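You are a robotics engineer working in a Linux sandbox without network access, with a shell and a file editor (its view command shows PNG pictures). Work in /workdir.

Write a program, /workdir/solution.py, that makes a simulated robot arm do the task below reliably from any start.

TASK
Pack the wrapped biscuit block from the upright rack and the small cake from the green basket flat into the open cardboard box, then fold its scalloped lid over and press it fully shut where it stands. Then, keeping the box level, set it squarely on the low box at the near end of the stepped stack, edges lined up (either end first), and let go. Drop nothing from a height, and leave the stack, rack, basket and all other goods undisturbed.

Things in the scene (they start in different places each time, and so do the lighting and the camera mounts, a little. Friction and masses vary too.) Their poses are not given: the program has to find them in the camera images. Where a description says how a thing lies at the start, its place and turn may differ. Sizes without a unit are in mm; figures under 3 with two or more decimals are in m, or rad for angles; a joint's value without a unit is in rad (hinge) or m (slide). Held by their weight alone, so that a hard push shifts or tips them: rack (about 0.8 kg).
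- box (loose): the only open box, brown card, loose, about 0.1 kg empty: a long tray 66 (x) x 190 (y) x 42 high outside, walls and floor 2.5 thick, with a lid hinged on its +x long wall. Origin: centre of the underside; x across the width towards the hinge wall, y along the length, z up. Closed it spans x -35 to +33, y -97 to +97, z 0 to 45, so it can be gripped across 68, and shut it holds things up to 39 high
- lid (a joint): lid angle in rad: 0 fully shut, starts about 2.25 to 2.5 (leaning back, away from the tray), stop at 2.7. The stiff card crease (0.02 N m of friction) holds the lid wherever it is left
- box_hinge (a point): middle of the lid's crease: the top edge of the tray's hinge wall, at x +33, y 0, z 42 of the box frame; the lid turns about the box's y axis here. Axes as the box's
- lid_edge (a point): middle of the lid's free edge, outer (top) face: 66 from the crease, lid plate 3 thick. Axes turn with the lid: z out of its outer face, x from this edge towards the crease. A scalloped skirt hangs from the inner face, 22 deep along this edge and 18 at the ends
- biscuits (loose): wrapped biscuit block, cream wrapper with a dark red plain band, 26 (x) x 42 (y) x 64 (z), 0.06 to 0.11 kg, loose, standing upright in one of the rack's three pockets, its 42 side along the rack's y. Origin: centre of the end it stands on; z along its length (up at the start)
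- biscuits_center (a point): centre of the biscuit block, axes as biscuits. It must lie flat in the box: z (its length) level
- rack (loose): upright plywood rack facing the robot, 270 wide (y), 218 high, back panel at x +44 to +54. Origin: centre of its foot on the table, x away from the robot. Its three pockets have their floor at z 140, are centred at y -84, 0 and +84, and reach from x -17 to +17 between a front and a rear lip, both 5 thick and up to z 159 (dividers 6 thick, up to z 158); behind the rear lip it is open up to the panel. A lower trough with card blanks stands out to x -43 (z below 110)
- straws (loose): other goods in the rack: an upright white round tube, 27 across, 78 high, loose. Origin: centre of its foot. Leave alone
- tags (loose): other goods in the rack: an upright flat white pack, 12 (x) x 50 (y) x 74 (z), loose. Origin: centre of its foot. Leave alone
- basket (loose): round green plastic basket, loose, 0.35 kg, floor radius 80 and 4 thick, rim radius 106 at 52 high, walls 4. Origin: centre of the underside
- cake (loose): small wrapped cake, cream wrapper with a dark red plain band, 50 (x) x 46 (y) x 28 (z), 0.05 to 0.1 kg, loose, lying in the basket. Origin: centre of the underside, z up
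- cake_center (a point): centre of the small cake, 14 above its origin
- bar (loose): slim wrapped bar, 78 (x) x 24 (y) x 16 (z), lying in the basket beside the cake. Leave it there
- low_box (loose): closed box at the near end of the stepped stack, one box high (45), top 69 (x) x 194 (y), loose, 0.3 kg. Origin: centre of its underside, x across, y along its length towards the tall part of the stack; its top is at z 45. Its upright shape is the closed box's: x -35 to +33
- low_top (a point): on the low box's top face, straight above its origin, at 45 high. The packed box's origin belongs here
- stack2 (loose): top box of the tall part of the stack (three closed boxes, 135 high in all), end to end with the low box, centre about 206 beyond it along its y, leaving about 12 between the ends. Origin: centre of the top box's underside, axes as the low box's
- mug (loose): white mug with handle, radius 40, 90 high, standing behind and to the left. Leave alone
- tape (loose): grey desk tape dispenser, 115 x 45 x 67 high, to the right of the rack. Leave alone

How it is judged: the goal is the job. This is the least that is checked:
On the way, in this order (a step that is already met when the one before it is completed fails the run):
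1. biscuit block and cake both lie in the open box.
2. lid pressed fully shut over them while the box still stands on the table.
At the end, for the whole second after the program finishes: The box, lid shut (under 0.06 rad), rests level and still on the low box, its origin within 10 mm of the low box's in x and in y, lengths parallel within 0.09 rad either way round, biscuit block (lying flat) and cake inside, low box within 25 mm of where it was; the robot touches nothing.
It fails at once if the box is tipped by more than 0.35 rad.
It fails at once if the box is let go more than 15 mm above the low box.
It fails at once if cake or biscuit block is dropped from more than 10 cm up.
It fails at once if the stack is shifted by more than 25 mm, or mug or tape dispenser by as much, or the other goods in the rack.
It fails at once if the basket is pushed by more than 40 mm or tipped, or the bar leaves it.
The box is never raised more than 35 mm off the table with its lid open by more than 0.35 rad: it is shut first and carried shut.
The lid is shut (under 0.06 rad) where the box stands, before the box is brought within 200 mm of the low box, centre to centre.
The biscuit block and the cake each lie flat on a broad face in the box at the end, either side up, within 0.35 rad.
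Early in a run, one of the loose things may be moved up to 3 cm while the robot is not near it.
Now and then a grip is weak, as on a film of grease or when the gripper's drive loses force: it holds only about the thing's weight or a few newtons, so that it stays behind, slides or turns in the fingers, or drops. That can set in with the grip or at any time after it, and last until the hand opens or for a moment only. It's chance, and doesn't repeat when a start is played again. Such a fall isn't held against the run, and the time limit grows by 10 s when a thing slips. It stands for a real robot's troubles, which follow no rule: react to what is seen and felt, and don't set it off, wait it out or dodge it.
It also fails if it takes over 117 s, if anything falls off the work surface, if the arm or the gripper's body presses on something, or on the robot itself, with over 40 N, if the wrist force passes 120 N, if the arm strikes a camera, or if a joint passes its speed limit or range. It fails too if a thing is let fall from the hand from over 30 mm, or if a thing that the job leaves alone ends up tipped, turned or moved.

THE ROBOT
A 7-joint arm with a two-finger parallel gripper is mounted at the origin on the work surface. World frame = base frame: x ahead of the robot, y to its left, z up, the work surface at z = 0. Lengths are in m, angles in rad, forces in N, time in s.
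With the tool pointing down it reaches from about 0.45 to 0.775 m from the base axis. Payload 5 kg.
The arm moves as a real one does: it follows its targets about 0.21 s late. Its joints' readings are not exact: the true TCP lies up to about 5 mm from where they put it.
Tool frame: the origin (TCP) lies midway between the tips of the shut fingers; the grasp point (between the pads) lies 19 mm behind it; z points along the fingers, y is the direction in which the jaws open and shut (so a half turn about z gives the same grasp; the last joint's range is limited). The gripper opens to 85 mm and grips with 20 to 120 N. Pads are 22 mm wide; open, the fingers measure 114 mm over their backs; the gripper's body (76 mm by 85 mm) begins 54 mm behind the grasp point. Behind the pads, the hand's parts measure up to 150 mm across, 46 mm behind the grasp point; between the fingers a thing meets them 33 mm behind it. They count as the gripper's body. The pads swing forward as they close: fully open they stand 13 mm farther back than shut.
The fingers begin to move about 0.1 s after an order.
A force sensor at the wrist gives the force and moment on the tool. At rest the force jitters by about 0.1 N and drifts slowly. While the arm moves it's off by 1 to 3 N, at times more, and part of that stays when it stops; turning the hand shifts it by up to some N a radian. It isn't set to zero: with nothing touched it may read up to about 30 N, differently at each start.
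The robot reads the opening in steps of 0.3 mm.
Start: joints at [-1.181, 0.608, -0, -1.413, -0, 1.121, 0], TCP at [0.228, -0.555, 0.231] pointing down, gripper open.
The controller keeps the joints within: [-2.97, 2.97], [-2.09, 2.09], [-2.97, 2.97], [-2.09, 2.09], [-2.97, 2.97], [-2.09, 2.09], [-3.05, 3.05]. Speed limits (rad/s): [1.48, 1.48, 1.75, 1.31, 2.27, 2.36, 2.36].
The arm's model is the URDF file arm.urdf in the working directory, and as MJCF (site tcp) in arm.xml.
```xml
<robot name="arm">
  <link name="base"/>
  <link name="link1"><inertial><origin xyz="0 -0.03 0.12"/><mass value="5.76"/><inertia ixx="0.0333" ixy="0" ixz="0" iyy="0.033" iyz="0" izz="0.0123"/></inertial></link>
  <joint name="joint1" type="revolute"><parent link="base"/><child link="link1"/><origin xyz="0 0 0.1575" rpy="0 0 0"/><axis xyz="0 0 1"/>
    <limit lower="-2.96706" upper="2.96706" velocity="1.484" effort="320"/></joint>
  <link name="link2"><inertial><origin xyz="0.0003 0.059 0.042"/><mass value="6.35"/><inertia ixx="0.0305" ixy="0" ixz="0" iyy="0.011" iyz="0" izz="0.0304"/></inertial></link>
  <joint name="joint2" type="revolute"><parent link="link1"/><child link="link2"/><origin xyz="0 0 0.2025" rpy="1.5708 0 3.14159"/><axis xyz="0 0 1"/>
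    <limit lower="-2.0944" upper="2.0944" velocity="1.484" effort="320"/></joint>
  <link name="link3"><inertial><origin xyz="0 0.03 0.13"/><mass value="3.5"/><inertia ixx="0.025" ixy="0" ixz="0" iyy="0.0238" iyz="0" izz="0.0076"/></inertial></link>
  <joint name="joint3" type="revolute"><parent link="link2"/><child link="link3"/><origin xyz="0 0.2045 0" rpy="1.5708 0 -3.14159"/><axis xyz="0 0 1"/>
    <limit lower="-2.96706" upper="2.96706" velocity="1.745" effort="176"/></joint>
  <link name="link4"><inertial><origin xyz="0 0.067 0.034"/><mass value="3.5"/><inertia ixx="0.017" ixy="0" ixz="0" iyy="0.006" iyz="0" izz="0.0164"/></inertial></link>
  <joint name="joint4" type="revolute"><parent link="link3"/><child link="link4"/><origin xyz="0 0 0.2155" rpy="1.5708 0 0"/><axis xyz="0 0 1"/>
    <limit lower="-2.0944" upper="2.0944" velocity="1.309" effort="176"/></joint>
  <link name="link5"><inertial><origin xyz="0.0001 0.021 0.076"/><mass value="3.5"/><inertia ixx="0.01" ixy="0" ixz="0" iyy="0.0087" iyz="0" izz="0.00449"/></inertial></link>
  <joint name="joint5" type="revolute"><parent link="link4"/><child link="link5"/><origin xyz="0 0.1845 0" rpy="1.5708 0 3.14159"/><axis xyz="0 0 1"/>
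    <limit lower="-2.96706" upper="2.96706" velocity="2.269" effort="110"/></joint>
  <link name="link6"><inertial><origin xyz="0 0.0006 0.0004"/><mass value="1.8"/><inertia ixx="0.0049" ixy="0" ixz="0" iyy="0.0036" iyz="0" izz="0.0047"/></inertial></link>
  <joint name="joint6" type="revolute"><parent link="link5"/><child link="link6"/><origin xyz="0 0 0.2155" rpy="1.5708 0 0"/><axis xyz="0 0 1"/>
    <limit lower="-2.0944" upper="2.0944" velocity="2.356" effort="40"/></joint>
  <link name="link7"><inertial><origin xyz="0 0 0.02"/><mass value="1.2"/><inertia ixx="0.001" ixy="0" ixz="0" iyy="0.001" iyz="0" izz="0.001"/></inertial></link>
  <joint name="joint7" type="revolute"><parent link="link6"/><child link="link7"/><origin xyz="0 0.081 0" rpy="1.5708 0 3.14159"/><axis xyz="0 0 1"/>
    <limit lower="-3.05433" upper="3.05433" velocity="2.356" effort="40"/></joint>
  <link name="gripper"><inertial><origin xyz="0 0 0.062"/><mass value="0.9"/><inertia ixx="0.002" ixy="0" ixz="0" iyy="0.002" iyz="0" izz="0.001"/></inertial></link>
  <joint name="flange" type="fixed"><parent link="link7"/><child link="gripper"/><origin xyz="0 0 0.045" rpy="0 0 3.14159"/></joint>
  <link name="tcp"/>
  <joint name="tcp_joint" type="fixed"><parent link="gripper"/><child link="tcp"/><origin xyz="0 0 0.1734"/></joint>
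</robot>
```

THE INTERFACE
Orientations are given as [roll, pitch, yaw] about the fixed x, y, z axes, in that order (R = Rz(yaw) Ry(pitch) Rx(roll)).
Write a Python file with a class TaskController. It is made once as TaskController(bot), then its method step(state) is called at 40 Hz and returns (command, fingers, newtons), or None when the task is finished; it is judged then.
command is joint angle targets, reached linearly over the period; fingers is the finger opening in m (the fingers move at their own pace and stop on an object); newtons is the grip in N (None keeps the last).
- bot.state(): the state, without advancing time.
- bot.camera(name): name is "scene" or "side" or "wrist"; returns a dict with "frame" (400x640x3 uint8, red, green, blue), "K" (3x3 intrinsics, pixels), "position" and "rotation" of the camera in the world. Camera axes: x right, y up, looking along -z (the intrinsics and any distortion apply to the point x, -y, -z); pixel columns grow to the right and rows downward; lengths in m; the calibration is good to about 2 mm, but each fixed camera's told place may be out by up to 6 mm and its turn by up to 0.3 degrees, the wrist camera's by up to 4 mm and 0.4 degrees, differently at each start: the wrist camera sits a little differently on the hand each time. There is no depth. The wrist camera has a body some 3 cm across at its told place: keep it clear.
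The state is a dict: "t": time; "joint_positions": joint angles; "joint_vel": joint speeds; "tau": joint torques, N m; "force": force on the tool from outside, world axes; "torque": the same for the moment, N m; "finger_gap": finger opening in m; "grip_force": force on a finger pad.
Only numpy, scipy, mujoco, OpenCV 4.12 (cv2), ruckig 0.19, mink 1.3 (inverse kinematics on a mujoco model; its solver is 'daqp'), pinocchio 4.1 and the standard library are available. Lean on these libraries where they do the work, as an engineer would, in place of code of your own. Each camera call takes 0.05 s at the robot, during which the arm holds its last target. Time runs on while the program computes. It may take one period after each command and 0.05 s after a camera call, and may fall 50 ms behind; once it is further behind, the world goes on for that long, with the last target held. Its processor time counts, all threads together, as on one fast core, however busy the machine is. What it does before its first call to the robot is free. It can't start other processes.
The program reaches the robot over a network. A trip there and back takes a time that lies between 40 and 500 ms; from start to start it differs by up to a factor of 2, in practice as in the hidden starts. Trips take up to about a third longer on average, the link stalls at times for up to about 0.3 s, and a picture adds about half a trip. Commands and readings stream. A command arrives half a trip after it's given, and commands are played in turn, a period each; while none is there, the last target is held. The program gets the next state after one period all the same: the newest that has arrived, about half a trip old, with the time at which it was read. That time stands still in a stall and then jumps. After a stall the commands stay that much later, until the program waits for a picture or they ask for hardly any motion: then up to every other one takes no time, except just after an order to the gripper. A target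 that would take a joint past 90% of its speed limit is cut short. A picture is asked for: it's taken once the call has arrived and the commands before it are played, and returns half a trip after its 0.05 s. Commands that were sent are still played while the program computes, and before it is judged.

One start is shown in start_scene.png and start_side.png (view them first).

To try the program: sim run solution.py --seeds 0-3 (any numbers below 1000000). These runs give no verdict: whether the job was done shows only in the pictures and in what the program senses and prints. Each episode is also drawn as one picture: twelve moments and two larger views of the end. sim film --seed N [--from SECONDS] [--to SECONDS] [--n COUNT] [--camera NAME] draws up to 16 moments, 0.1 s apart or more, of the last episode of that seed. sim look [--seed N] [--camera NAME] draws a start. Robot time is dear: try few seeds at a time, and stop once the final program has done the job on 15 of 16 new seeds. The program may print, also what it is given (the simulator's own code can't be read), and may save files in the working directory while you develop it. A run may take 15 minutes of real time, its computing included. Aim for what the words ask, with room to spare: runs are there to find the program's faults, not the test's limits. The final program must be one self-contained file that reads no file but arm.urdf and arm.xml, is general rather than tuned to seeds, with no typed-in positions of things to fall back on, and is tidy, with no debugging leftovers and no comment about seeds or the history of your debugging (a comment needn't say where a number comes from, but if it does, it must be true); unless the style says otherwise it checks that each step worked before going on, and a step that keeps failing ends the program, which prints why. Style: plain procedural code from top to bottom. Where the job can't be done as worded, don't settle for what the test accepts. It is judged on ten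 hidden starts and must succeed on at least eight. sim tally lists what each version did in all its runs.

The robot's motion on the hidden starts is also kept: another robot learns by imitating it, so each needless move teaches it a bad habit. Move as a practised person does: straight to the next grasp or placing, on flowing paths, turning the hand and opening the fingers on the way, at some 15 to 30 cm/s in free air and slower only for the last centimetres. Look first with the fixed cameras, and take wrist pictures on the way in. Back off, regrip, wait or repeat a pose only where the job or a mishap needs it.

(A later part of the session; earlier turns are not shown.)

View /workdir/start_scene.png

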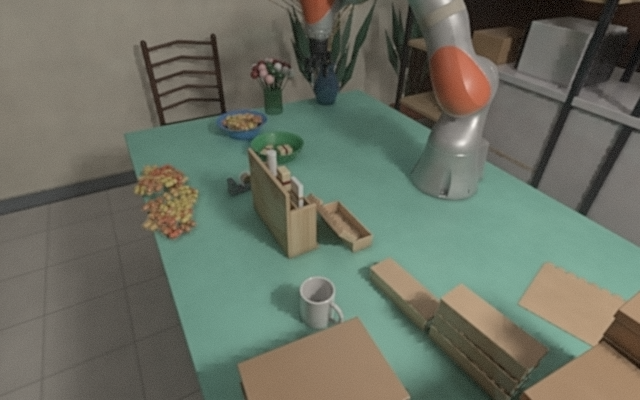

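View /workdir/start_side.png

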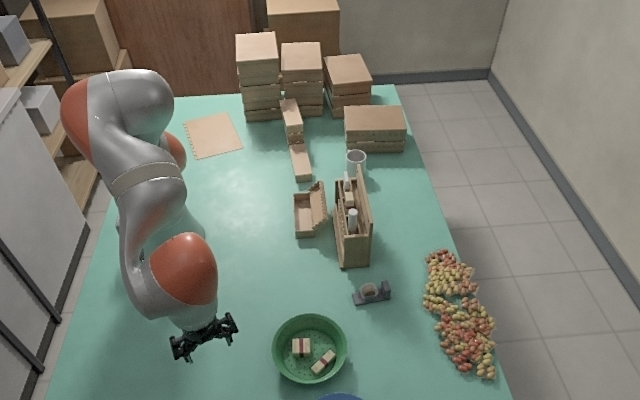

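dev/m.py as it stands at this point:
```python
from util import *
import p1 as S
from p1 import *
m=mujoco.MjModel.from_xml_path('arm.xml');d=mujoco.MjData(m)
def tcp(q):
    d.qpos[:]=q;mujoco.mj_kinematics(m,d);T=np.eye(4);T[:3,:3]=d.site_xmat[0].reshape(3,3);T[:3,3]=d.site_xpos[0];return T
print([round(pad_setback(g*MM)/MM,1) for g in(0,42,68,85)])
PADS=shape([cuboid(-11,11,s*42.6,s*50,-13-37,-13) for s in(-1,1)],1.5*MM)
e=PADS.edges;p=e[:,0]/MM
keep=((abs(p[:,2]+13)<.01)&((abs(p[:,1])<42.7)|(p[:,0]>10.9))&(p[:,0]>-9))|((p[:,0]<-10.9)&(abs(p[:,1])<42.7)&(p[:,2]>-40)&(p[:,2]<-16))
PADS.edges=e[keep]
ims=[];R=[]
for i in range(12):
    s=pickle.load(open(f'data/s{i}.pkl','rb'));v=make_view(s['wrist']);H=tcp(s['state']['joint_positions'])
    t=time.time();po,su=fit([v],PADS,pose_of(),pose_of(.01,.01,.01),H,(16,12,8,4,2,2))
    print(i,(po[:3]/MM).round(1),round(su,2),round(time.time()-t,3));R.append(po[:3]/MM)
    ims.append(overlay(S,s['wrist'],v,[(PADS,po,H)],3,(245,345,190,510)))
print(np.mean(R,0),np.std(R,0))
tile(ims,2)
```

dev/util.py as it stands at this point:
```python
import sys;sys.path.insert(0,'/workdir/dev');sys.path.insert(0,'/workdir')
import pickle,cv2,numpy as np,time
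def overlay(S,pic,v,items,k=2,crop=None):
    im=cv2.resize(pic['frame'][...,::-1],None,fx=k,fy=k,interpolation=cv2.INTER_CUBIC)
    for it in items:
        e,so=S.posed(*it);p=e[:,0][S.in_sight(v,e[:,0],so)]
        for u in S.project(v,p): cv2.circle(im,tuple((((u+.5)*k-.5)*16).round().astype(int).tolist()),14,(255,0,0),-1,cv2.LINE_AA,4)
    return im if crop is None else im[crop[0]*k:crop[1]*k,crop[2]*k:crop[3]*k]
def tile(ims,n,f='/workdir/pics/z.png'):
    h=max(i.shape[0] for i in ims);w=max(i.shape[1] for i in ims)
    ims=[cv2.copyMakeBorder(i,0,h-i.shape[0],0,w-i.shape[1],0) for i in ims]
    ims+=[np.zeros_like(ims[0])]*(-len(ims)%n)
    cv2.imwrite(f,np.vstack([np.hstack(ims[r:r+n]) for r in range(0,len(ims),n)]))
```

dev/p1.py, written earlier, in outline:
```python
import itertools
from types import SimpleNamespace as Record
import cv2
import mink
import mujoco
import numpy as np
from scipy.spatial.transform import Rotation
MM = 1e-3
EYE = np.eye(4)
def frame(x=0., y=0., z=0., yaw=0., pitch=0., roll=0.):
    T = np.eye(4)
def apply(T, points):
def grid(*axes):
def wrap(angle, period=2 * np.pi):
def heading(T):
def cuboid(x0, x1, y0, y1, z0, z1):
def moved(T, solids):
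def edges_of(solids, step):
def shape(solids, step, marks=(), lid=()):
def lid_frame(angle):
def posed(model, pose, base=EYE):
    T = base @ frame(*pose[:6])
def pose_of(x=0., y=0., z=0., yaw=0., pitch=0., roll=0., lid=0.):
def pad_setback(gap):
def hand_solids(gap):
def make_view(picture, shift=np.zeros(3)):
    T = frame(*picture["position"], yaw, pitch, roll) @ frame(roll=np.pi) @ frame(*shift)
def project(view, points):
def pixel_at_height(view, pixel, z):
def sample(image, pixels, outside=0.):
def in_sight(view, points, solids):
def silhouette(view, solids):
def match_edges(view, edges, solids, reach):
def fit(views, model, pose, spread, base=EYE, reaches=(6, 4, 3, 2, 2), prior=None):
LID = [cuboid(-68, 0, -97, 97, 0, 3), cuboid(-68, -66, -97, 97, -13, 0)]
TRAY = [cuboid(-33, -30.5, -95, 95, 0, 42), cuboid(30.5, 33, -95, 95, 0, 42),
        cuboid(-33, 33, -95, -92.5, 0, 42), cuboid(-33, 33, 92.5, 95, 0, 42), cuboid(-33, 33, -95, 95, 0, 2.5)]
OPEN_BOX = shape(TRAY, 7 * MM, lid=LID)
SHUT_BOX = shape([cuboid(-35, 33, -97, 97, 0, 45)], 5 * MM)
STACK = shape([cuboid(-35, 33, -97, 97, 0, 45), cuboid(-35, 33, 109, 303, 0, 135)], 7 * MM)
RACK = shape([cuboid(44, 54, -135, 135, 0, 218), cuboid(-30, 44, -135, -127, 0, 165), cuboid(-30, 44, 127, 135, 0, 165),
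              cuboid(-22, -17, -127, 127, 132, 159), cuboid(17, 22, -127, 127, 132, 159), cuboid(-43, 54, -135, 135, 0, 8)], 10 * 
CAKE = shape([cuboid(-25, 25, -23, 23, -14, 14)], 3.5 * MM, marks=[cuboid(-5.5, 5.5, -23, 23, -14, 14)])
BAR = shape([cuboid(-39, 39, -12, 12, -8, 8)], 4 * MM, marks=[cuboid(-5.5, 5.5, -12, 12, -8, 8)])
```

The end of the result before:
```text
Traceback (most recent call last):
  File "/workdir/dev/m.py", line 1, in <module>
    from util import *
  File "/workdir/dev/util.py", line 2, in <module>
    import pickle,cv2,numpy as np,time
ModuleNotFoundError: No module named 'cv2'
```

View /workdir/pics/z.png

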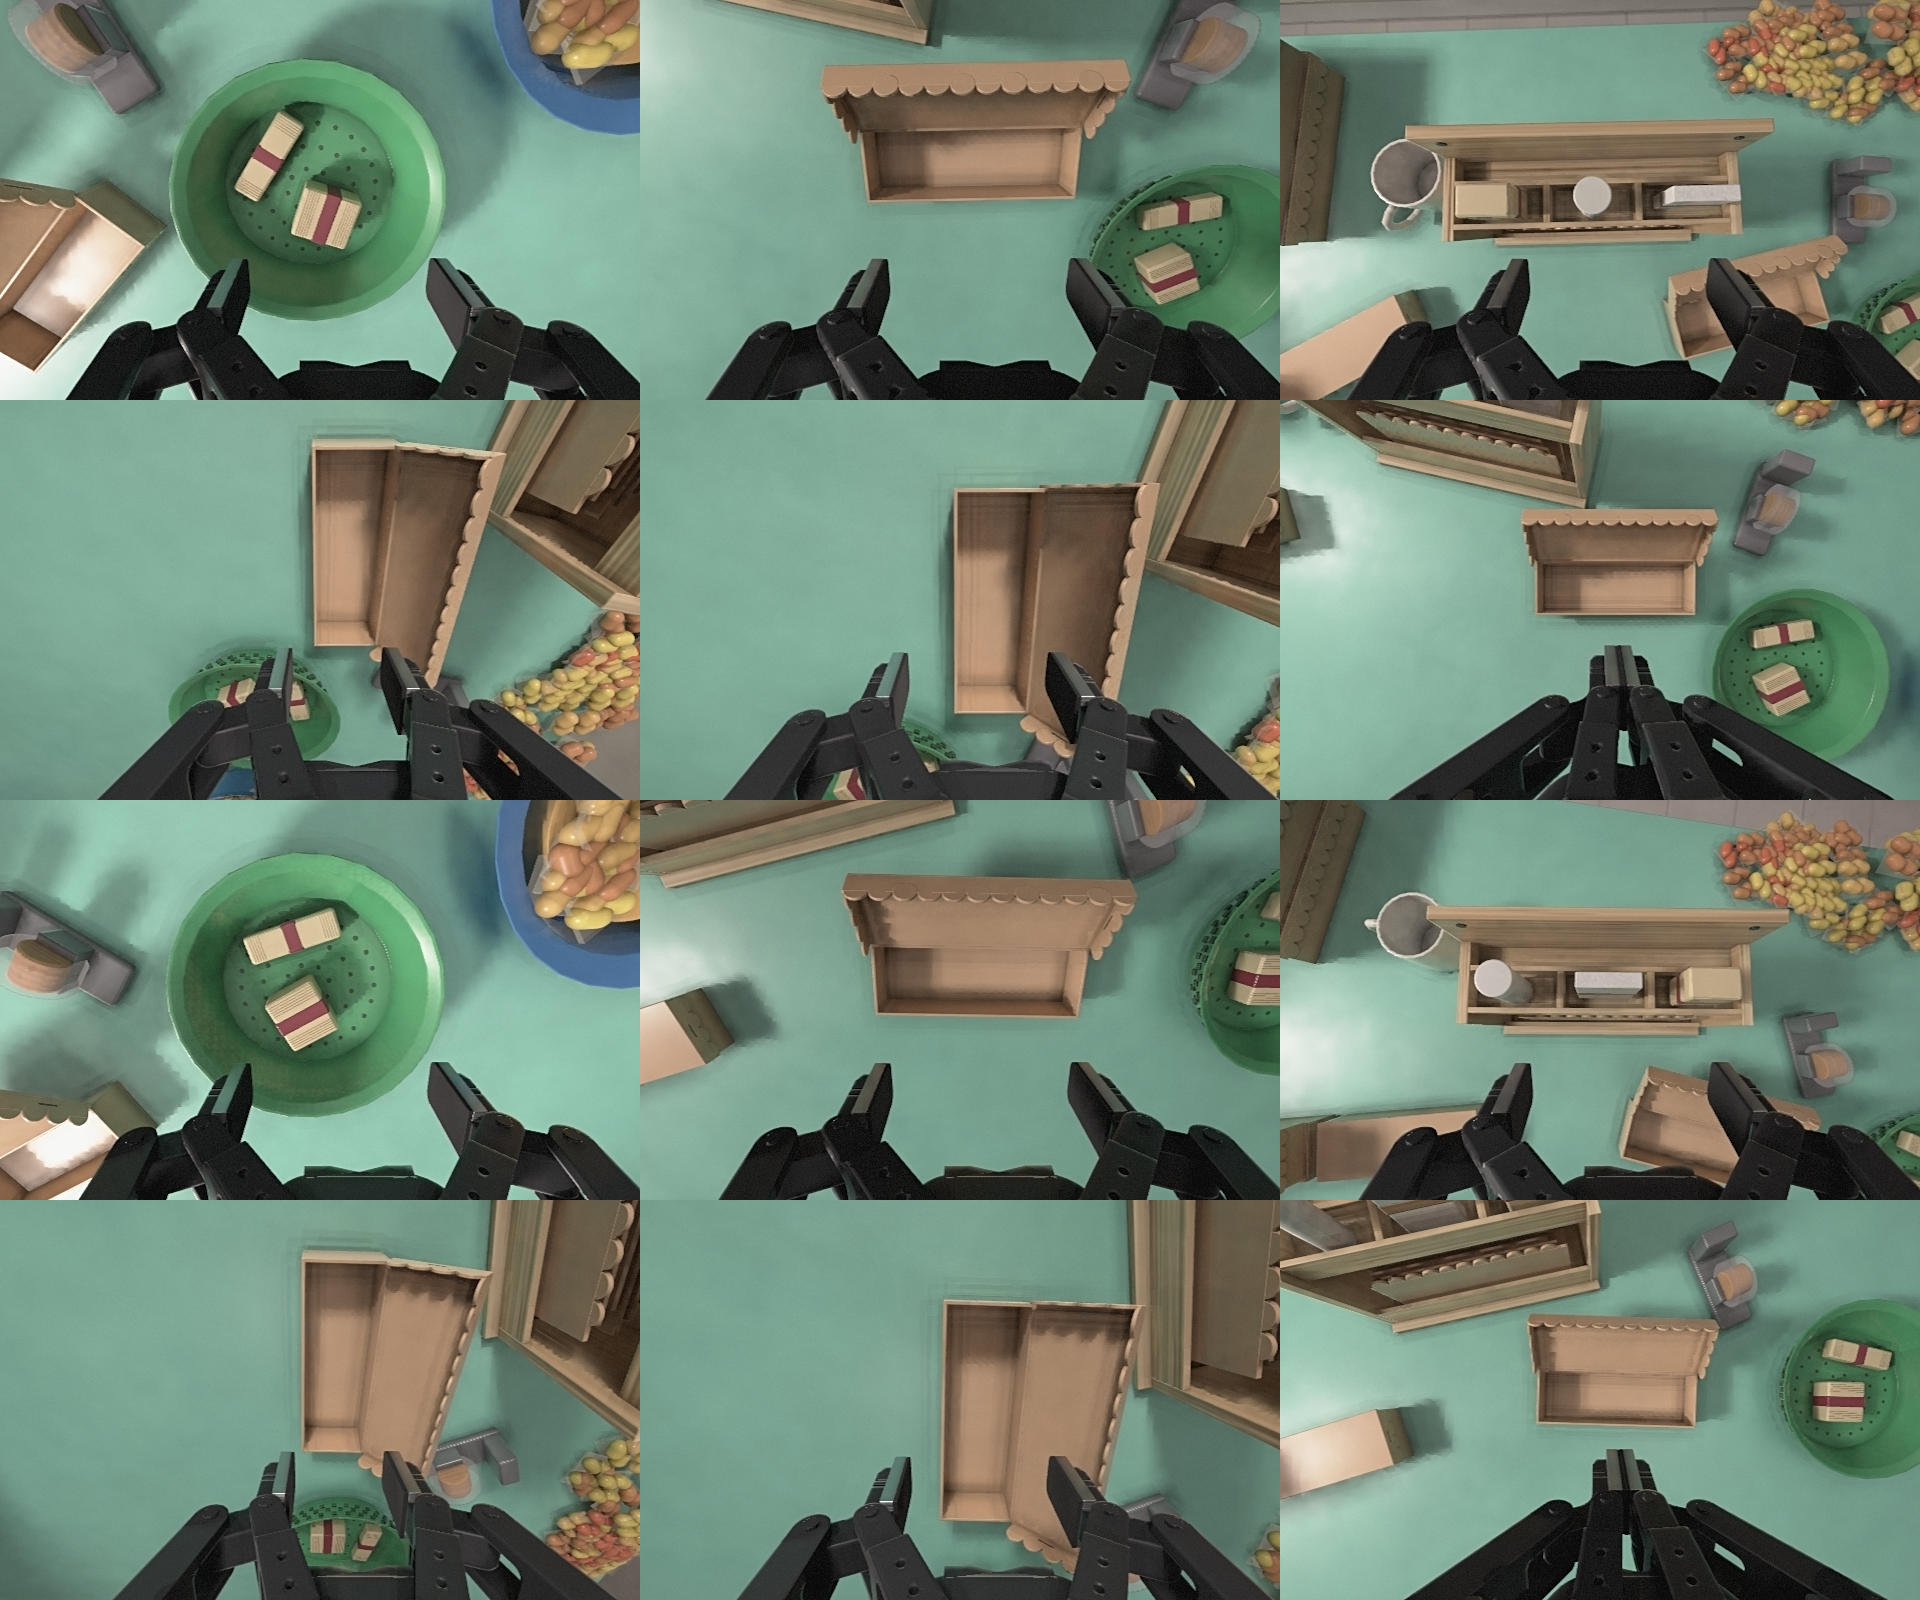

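```bash
cd /workdir; rm pics/z.png; python dev/m.py
```

View /workdir/pics/z.png

```text
[np.float64(0.4), np.float64(1.9), np.float64(7.1), np.float64(12.8)]
0 [-0.8 -4.  -0.3] 0.83 0.013
1 [-1.3 -0.1 -0.5] 0.81 0.012
2 [ 3.2 -0.6  2.2] 0.81 0.012
3 [ 1.3 -1.3  3.7] 0.8 0.013
4 [-2.4 -1.   0.4] 0.83 0.014
5 [ 0.9 -1.3 -1.2] 0.83 0.021
6 [ 0.7 -0.1 -2.6] 0.83 0.02
7 [ 0.7 -2.5 -0.5] 0.83 0.02
8 [-0.3 -2.9 -0.8] 0.81 0.02
9 [ 0.6  0.2 -0.7] 0.83 0.02
10 [-2.6 -0.4  1.4] 0.83 0.02
11 [-1.6 -3.8  2. ] 0.83 0.02
[-0.15058372 -1.48281014  0.25183953] [1.61615919 1.4131814  1.66737984]
```

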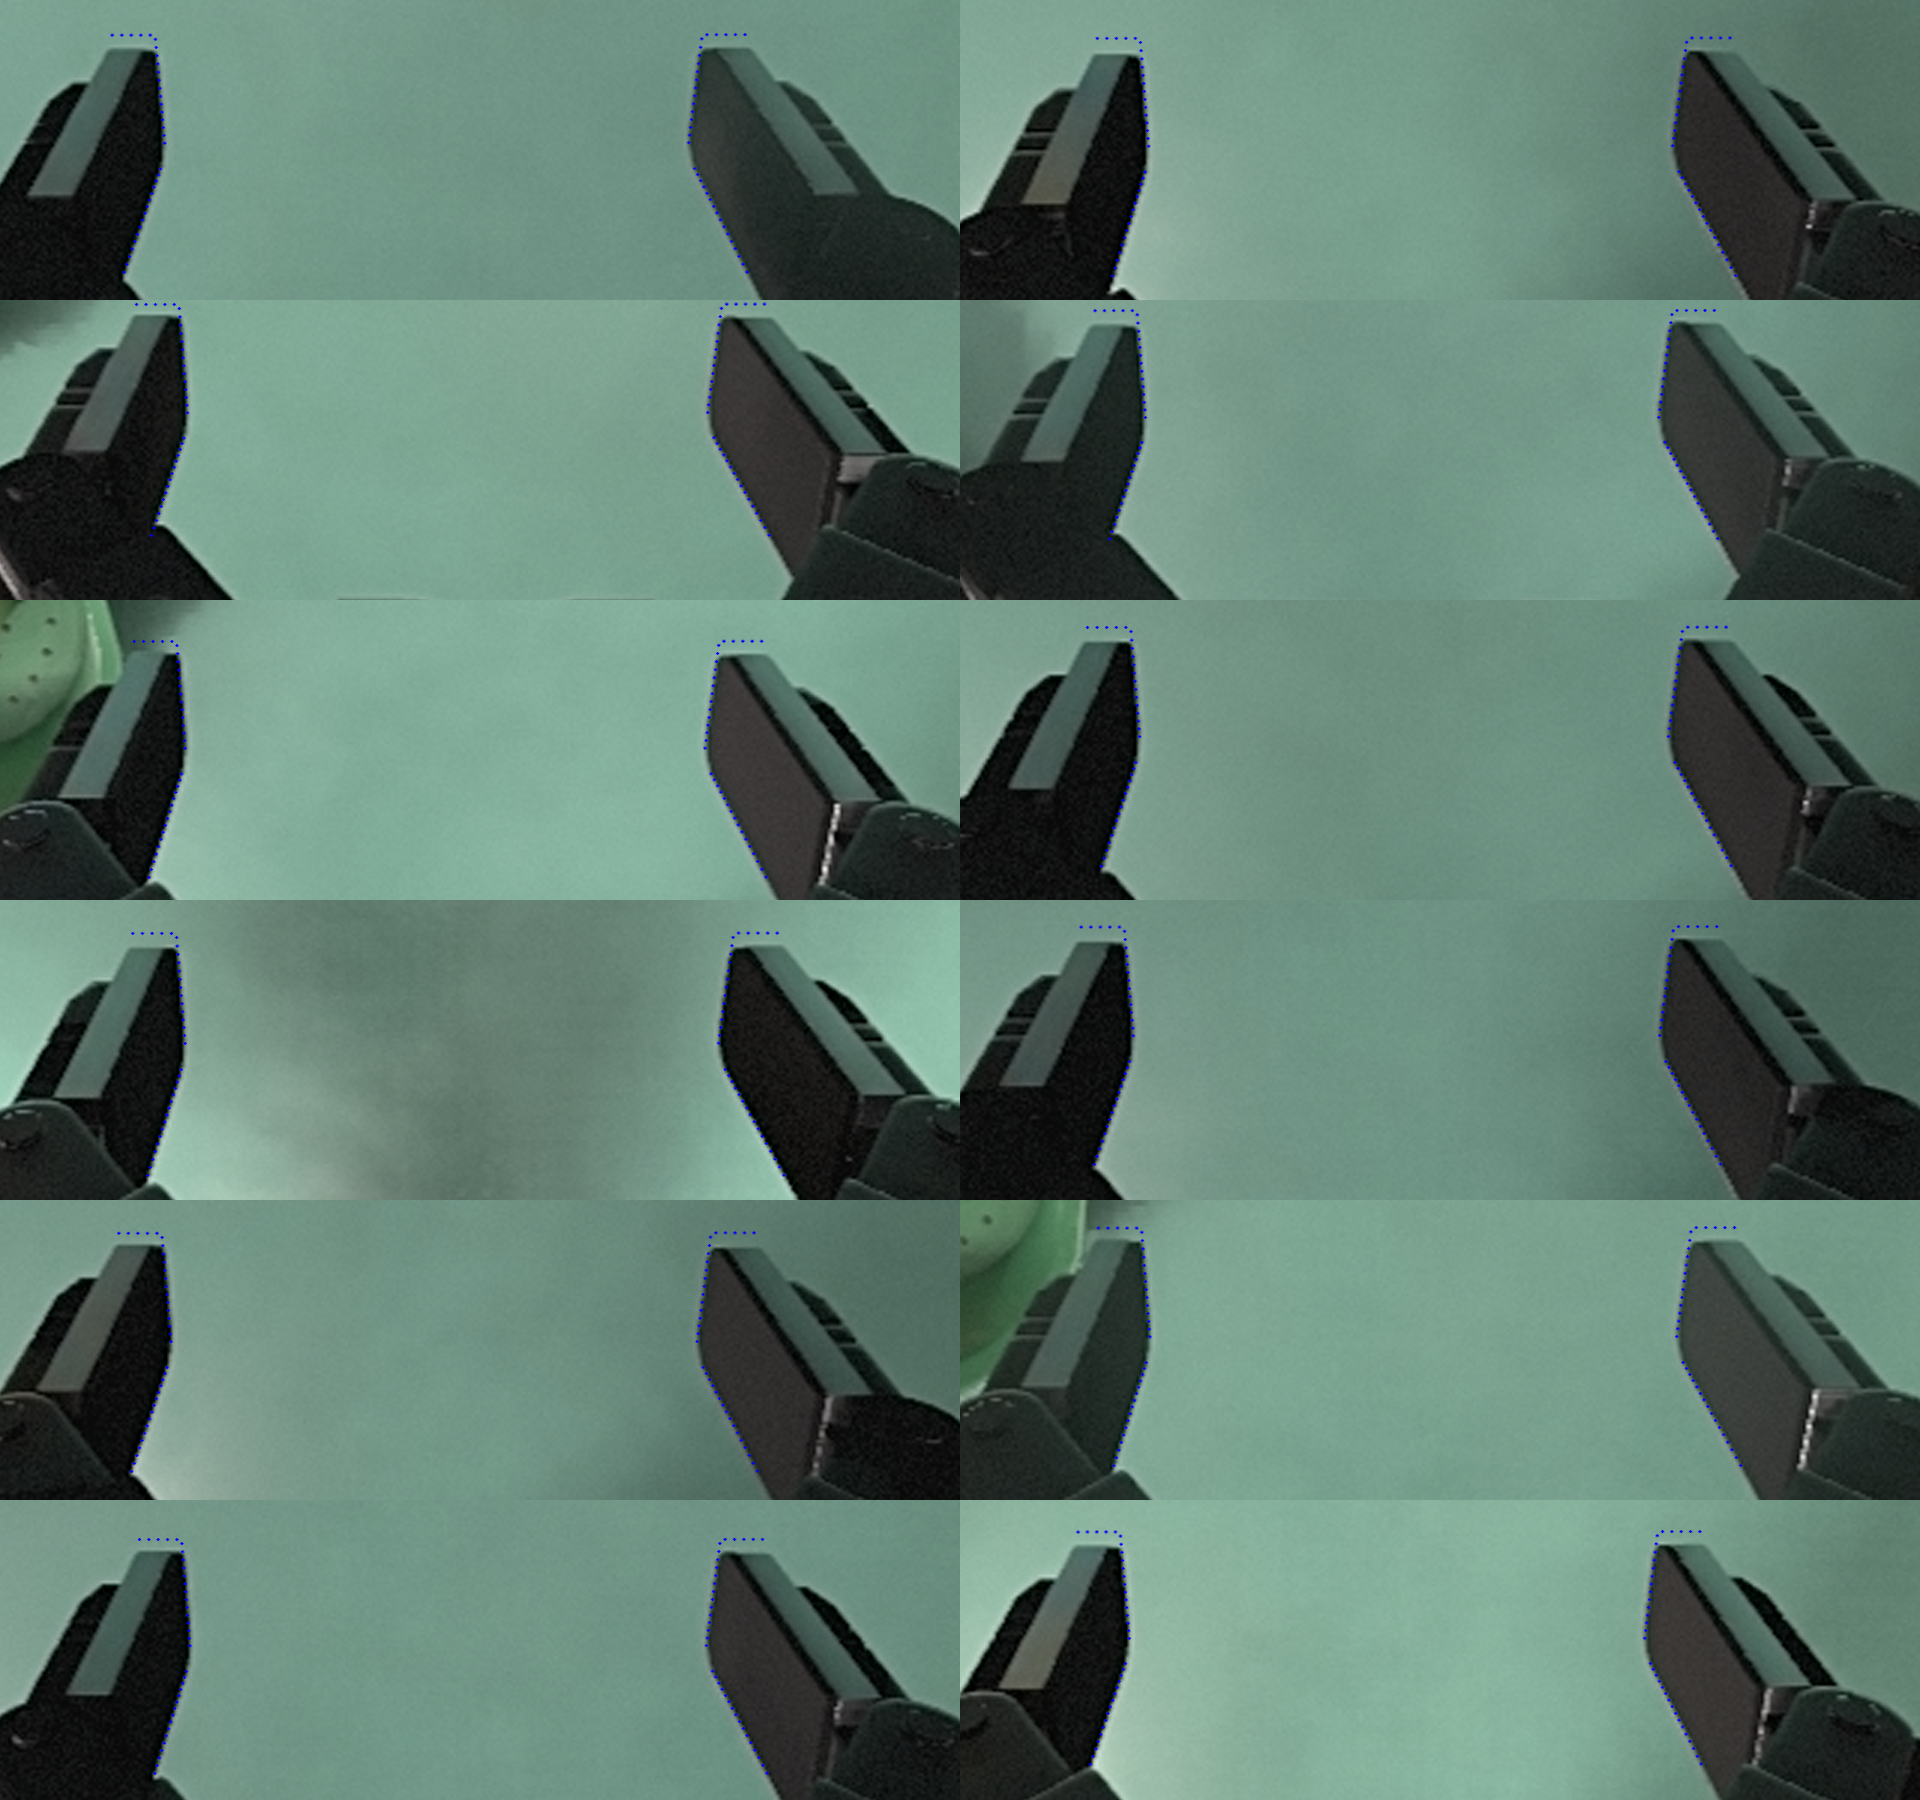

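```bash
cd /workdir; cat > dev/m.py <<'E'
from util import *
import p1 as S
from p1 import *
ims=[];hs=[]
for i in range(3):
    P,log,o=pickle.load(open(f'data/t{i}.pkl','rb'));P={p[0]:p for p in P}
    for n in('box','box2','box90','box90v','front'):
        v=make_view(P[n][1]);b=o['box'][0]
        t=time.time();po,su=fit([v],OPEN_BOX,pose_of(b[0],b[1],0,b[2],lid=2.37),pose_of(.02,.02,.004,.1,lid=.2),EYE,(14,10,6,4,3,2,2))
        print(i,n,(po[:3]/MM).round(1),po[[3,6]].round(3),round(su,2),round(time.time()-t,3))
        if n=='box2' : ims.append(overlay(S,P[n][1],v,[(OPEN_BOX,po)],2,(40,260,120,560)))
    for n in('rack','rack2','front'):
        v=make_view(P[n][1]);b=o['rack'][0]
        t=time.time();po,su=fit([v],RACK,pose_of(b[0],b[1],0,b[2]),pose_of(.02,.02,.004,.1),EYE,(14,10,6,4,3,2,2))
        print(i,n,(po[:3]/MM).round(1),po[[3,6]].round(3),round(su,2),round(time.time()-t,3))
        if n=='rack2': ims.append(overlay(S,P[n][1],v,[(RACK,po)],2,(60,280,100,540)));rp=po
    if i==1:
      for n in('box90v','front'):
        v=make_view(P[n][1]);ims.append(overlay(S,P[n][1],v,[(RACK,rp)],2,(0,220,200,640) if n!='front' else (0,220,0,440)))
    for n in('rack2','box2'):
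        v=make_view(P[n][1]);hs+=[cv2.applyColorMap(np.clip((v.hue+20)*2,0,255).astype(np.uint8),cv2.COLORMAP_TURBO)[40:320],cv2.applyColorMap(np.clip(v.colour*500,0,255).astype(np.uint8),cv2.COLORMAP_TURBO)[40:320]]
tile(ims,2);tile(hs[:8],2,'pics/z2.png')
E
python dev/m.py
```

View /workdir/pics/z.png

View /workdir/pics/z2.png

```text
0 box [ 550.2 -144.6    1.2] [0.196 2.214] 0.2 0.044
0 box2 [ 555.4 -140.8    1.2] [0.195 2.107] 0.26 0.047
0 box90 [ 550.  -144.7   -4.7] [0.179 2.627] 0.37 0.045
0 box90v [ 550.8 -144.4    3.2] [0.167 2.259] 0.29 0.043
0 front [ 550.  -143.7    1.7] [0.193 2.267] 0.36 0.042
0 rack [700.3  48.8   2.9] [-0.024  0.   ] 0.54 0.039
0 rack2 [700.1  49.4   3.4] [-0.025  0.   ] 0.57 0.038
0 front [7.036e+02 5.270e+01 2.000e-01] [-0.024  0.   ] 0.6 0.033
1 box [ 513.4 -137.    -5.3] [-0.093  2.218] 0.4 0.043
1 box2 [ 513.6 -137.4   -4.7] [-0.093  2.214] 0.4 0.044
1 box90 [ 516.8 -140.5   -7.6] [-0.104  2.494] 0.44 0.045
1 box90v [ 518.9 -124.4  -11.2] [-0.1    2.605] 0.48 0.043
1 front [ 5.162e+02 -1.381e+02  2.000e-01] [-0.099  2.485] 0.51 0.042
1 rack [679.    2.8  -8.3] [0.15 0.  ] 0.33 0.039
1 rack2 [678.8   2.9  -8.4] [0.149 0.   ] 0.32 0.039
1 front [671.7  10.8  -8.2] [0.115 0.   ] 0.33 0.037
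2 box [517.1  21.3   0.6] [-0.019  2.188] 0.46 0.043
2 box2 [516.6  22.3  -2.2] [-0.015  2.196] 0.36 0.044
2 box90 [514.7  15.4 -14.9] [-0.021  2.657] 0.52 0.045
2 box90v [ 5.109e+02  1.920e+01 -2.000e-01] [-0.078  2.268] 0.24 0.042
2 front [516.9  22.   -1.2] [-0.02   2.199] 0.42 0.042
2 rack [633.1 -13.8  -3.4] [-0.179  0.   ] 0.37 0.039
2 rack2 [632.8 -13.   -3.8] [-0.184  0.   ] 0.38 0.039
2 front [630.6 -14.8  -2.1] [-0.213  0.   ] 0.34 0.038
```

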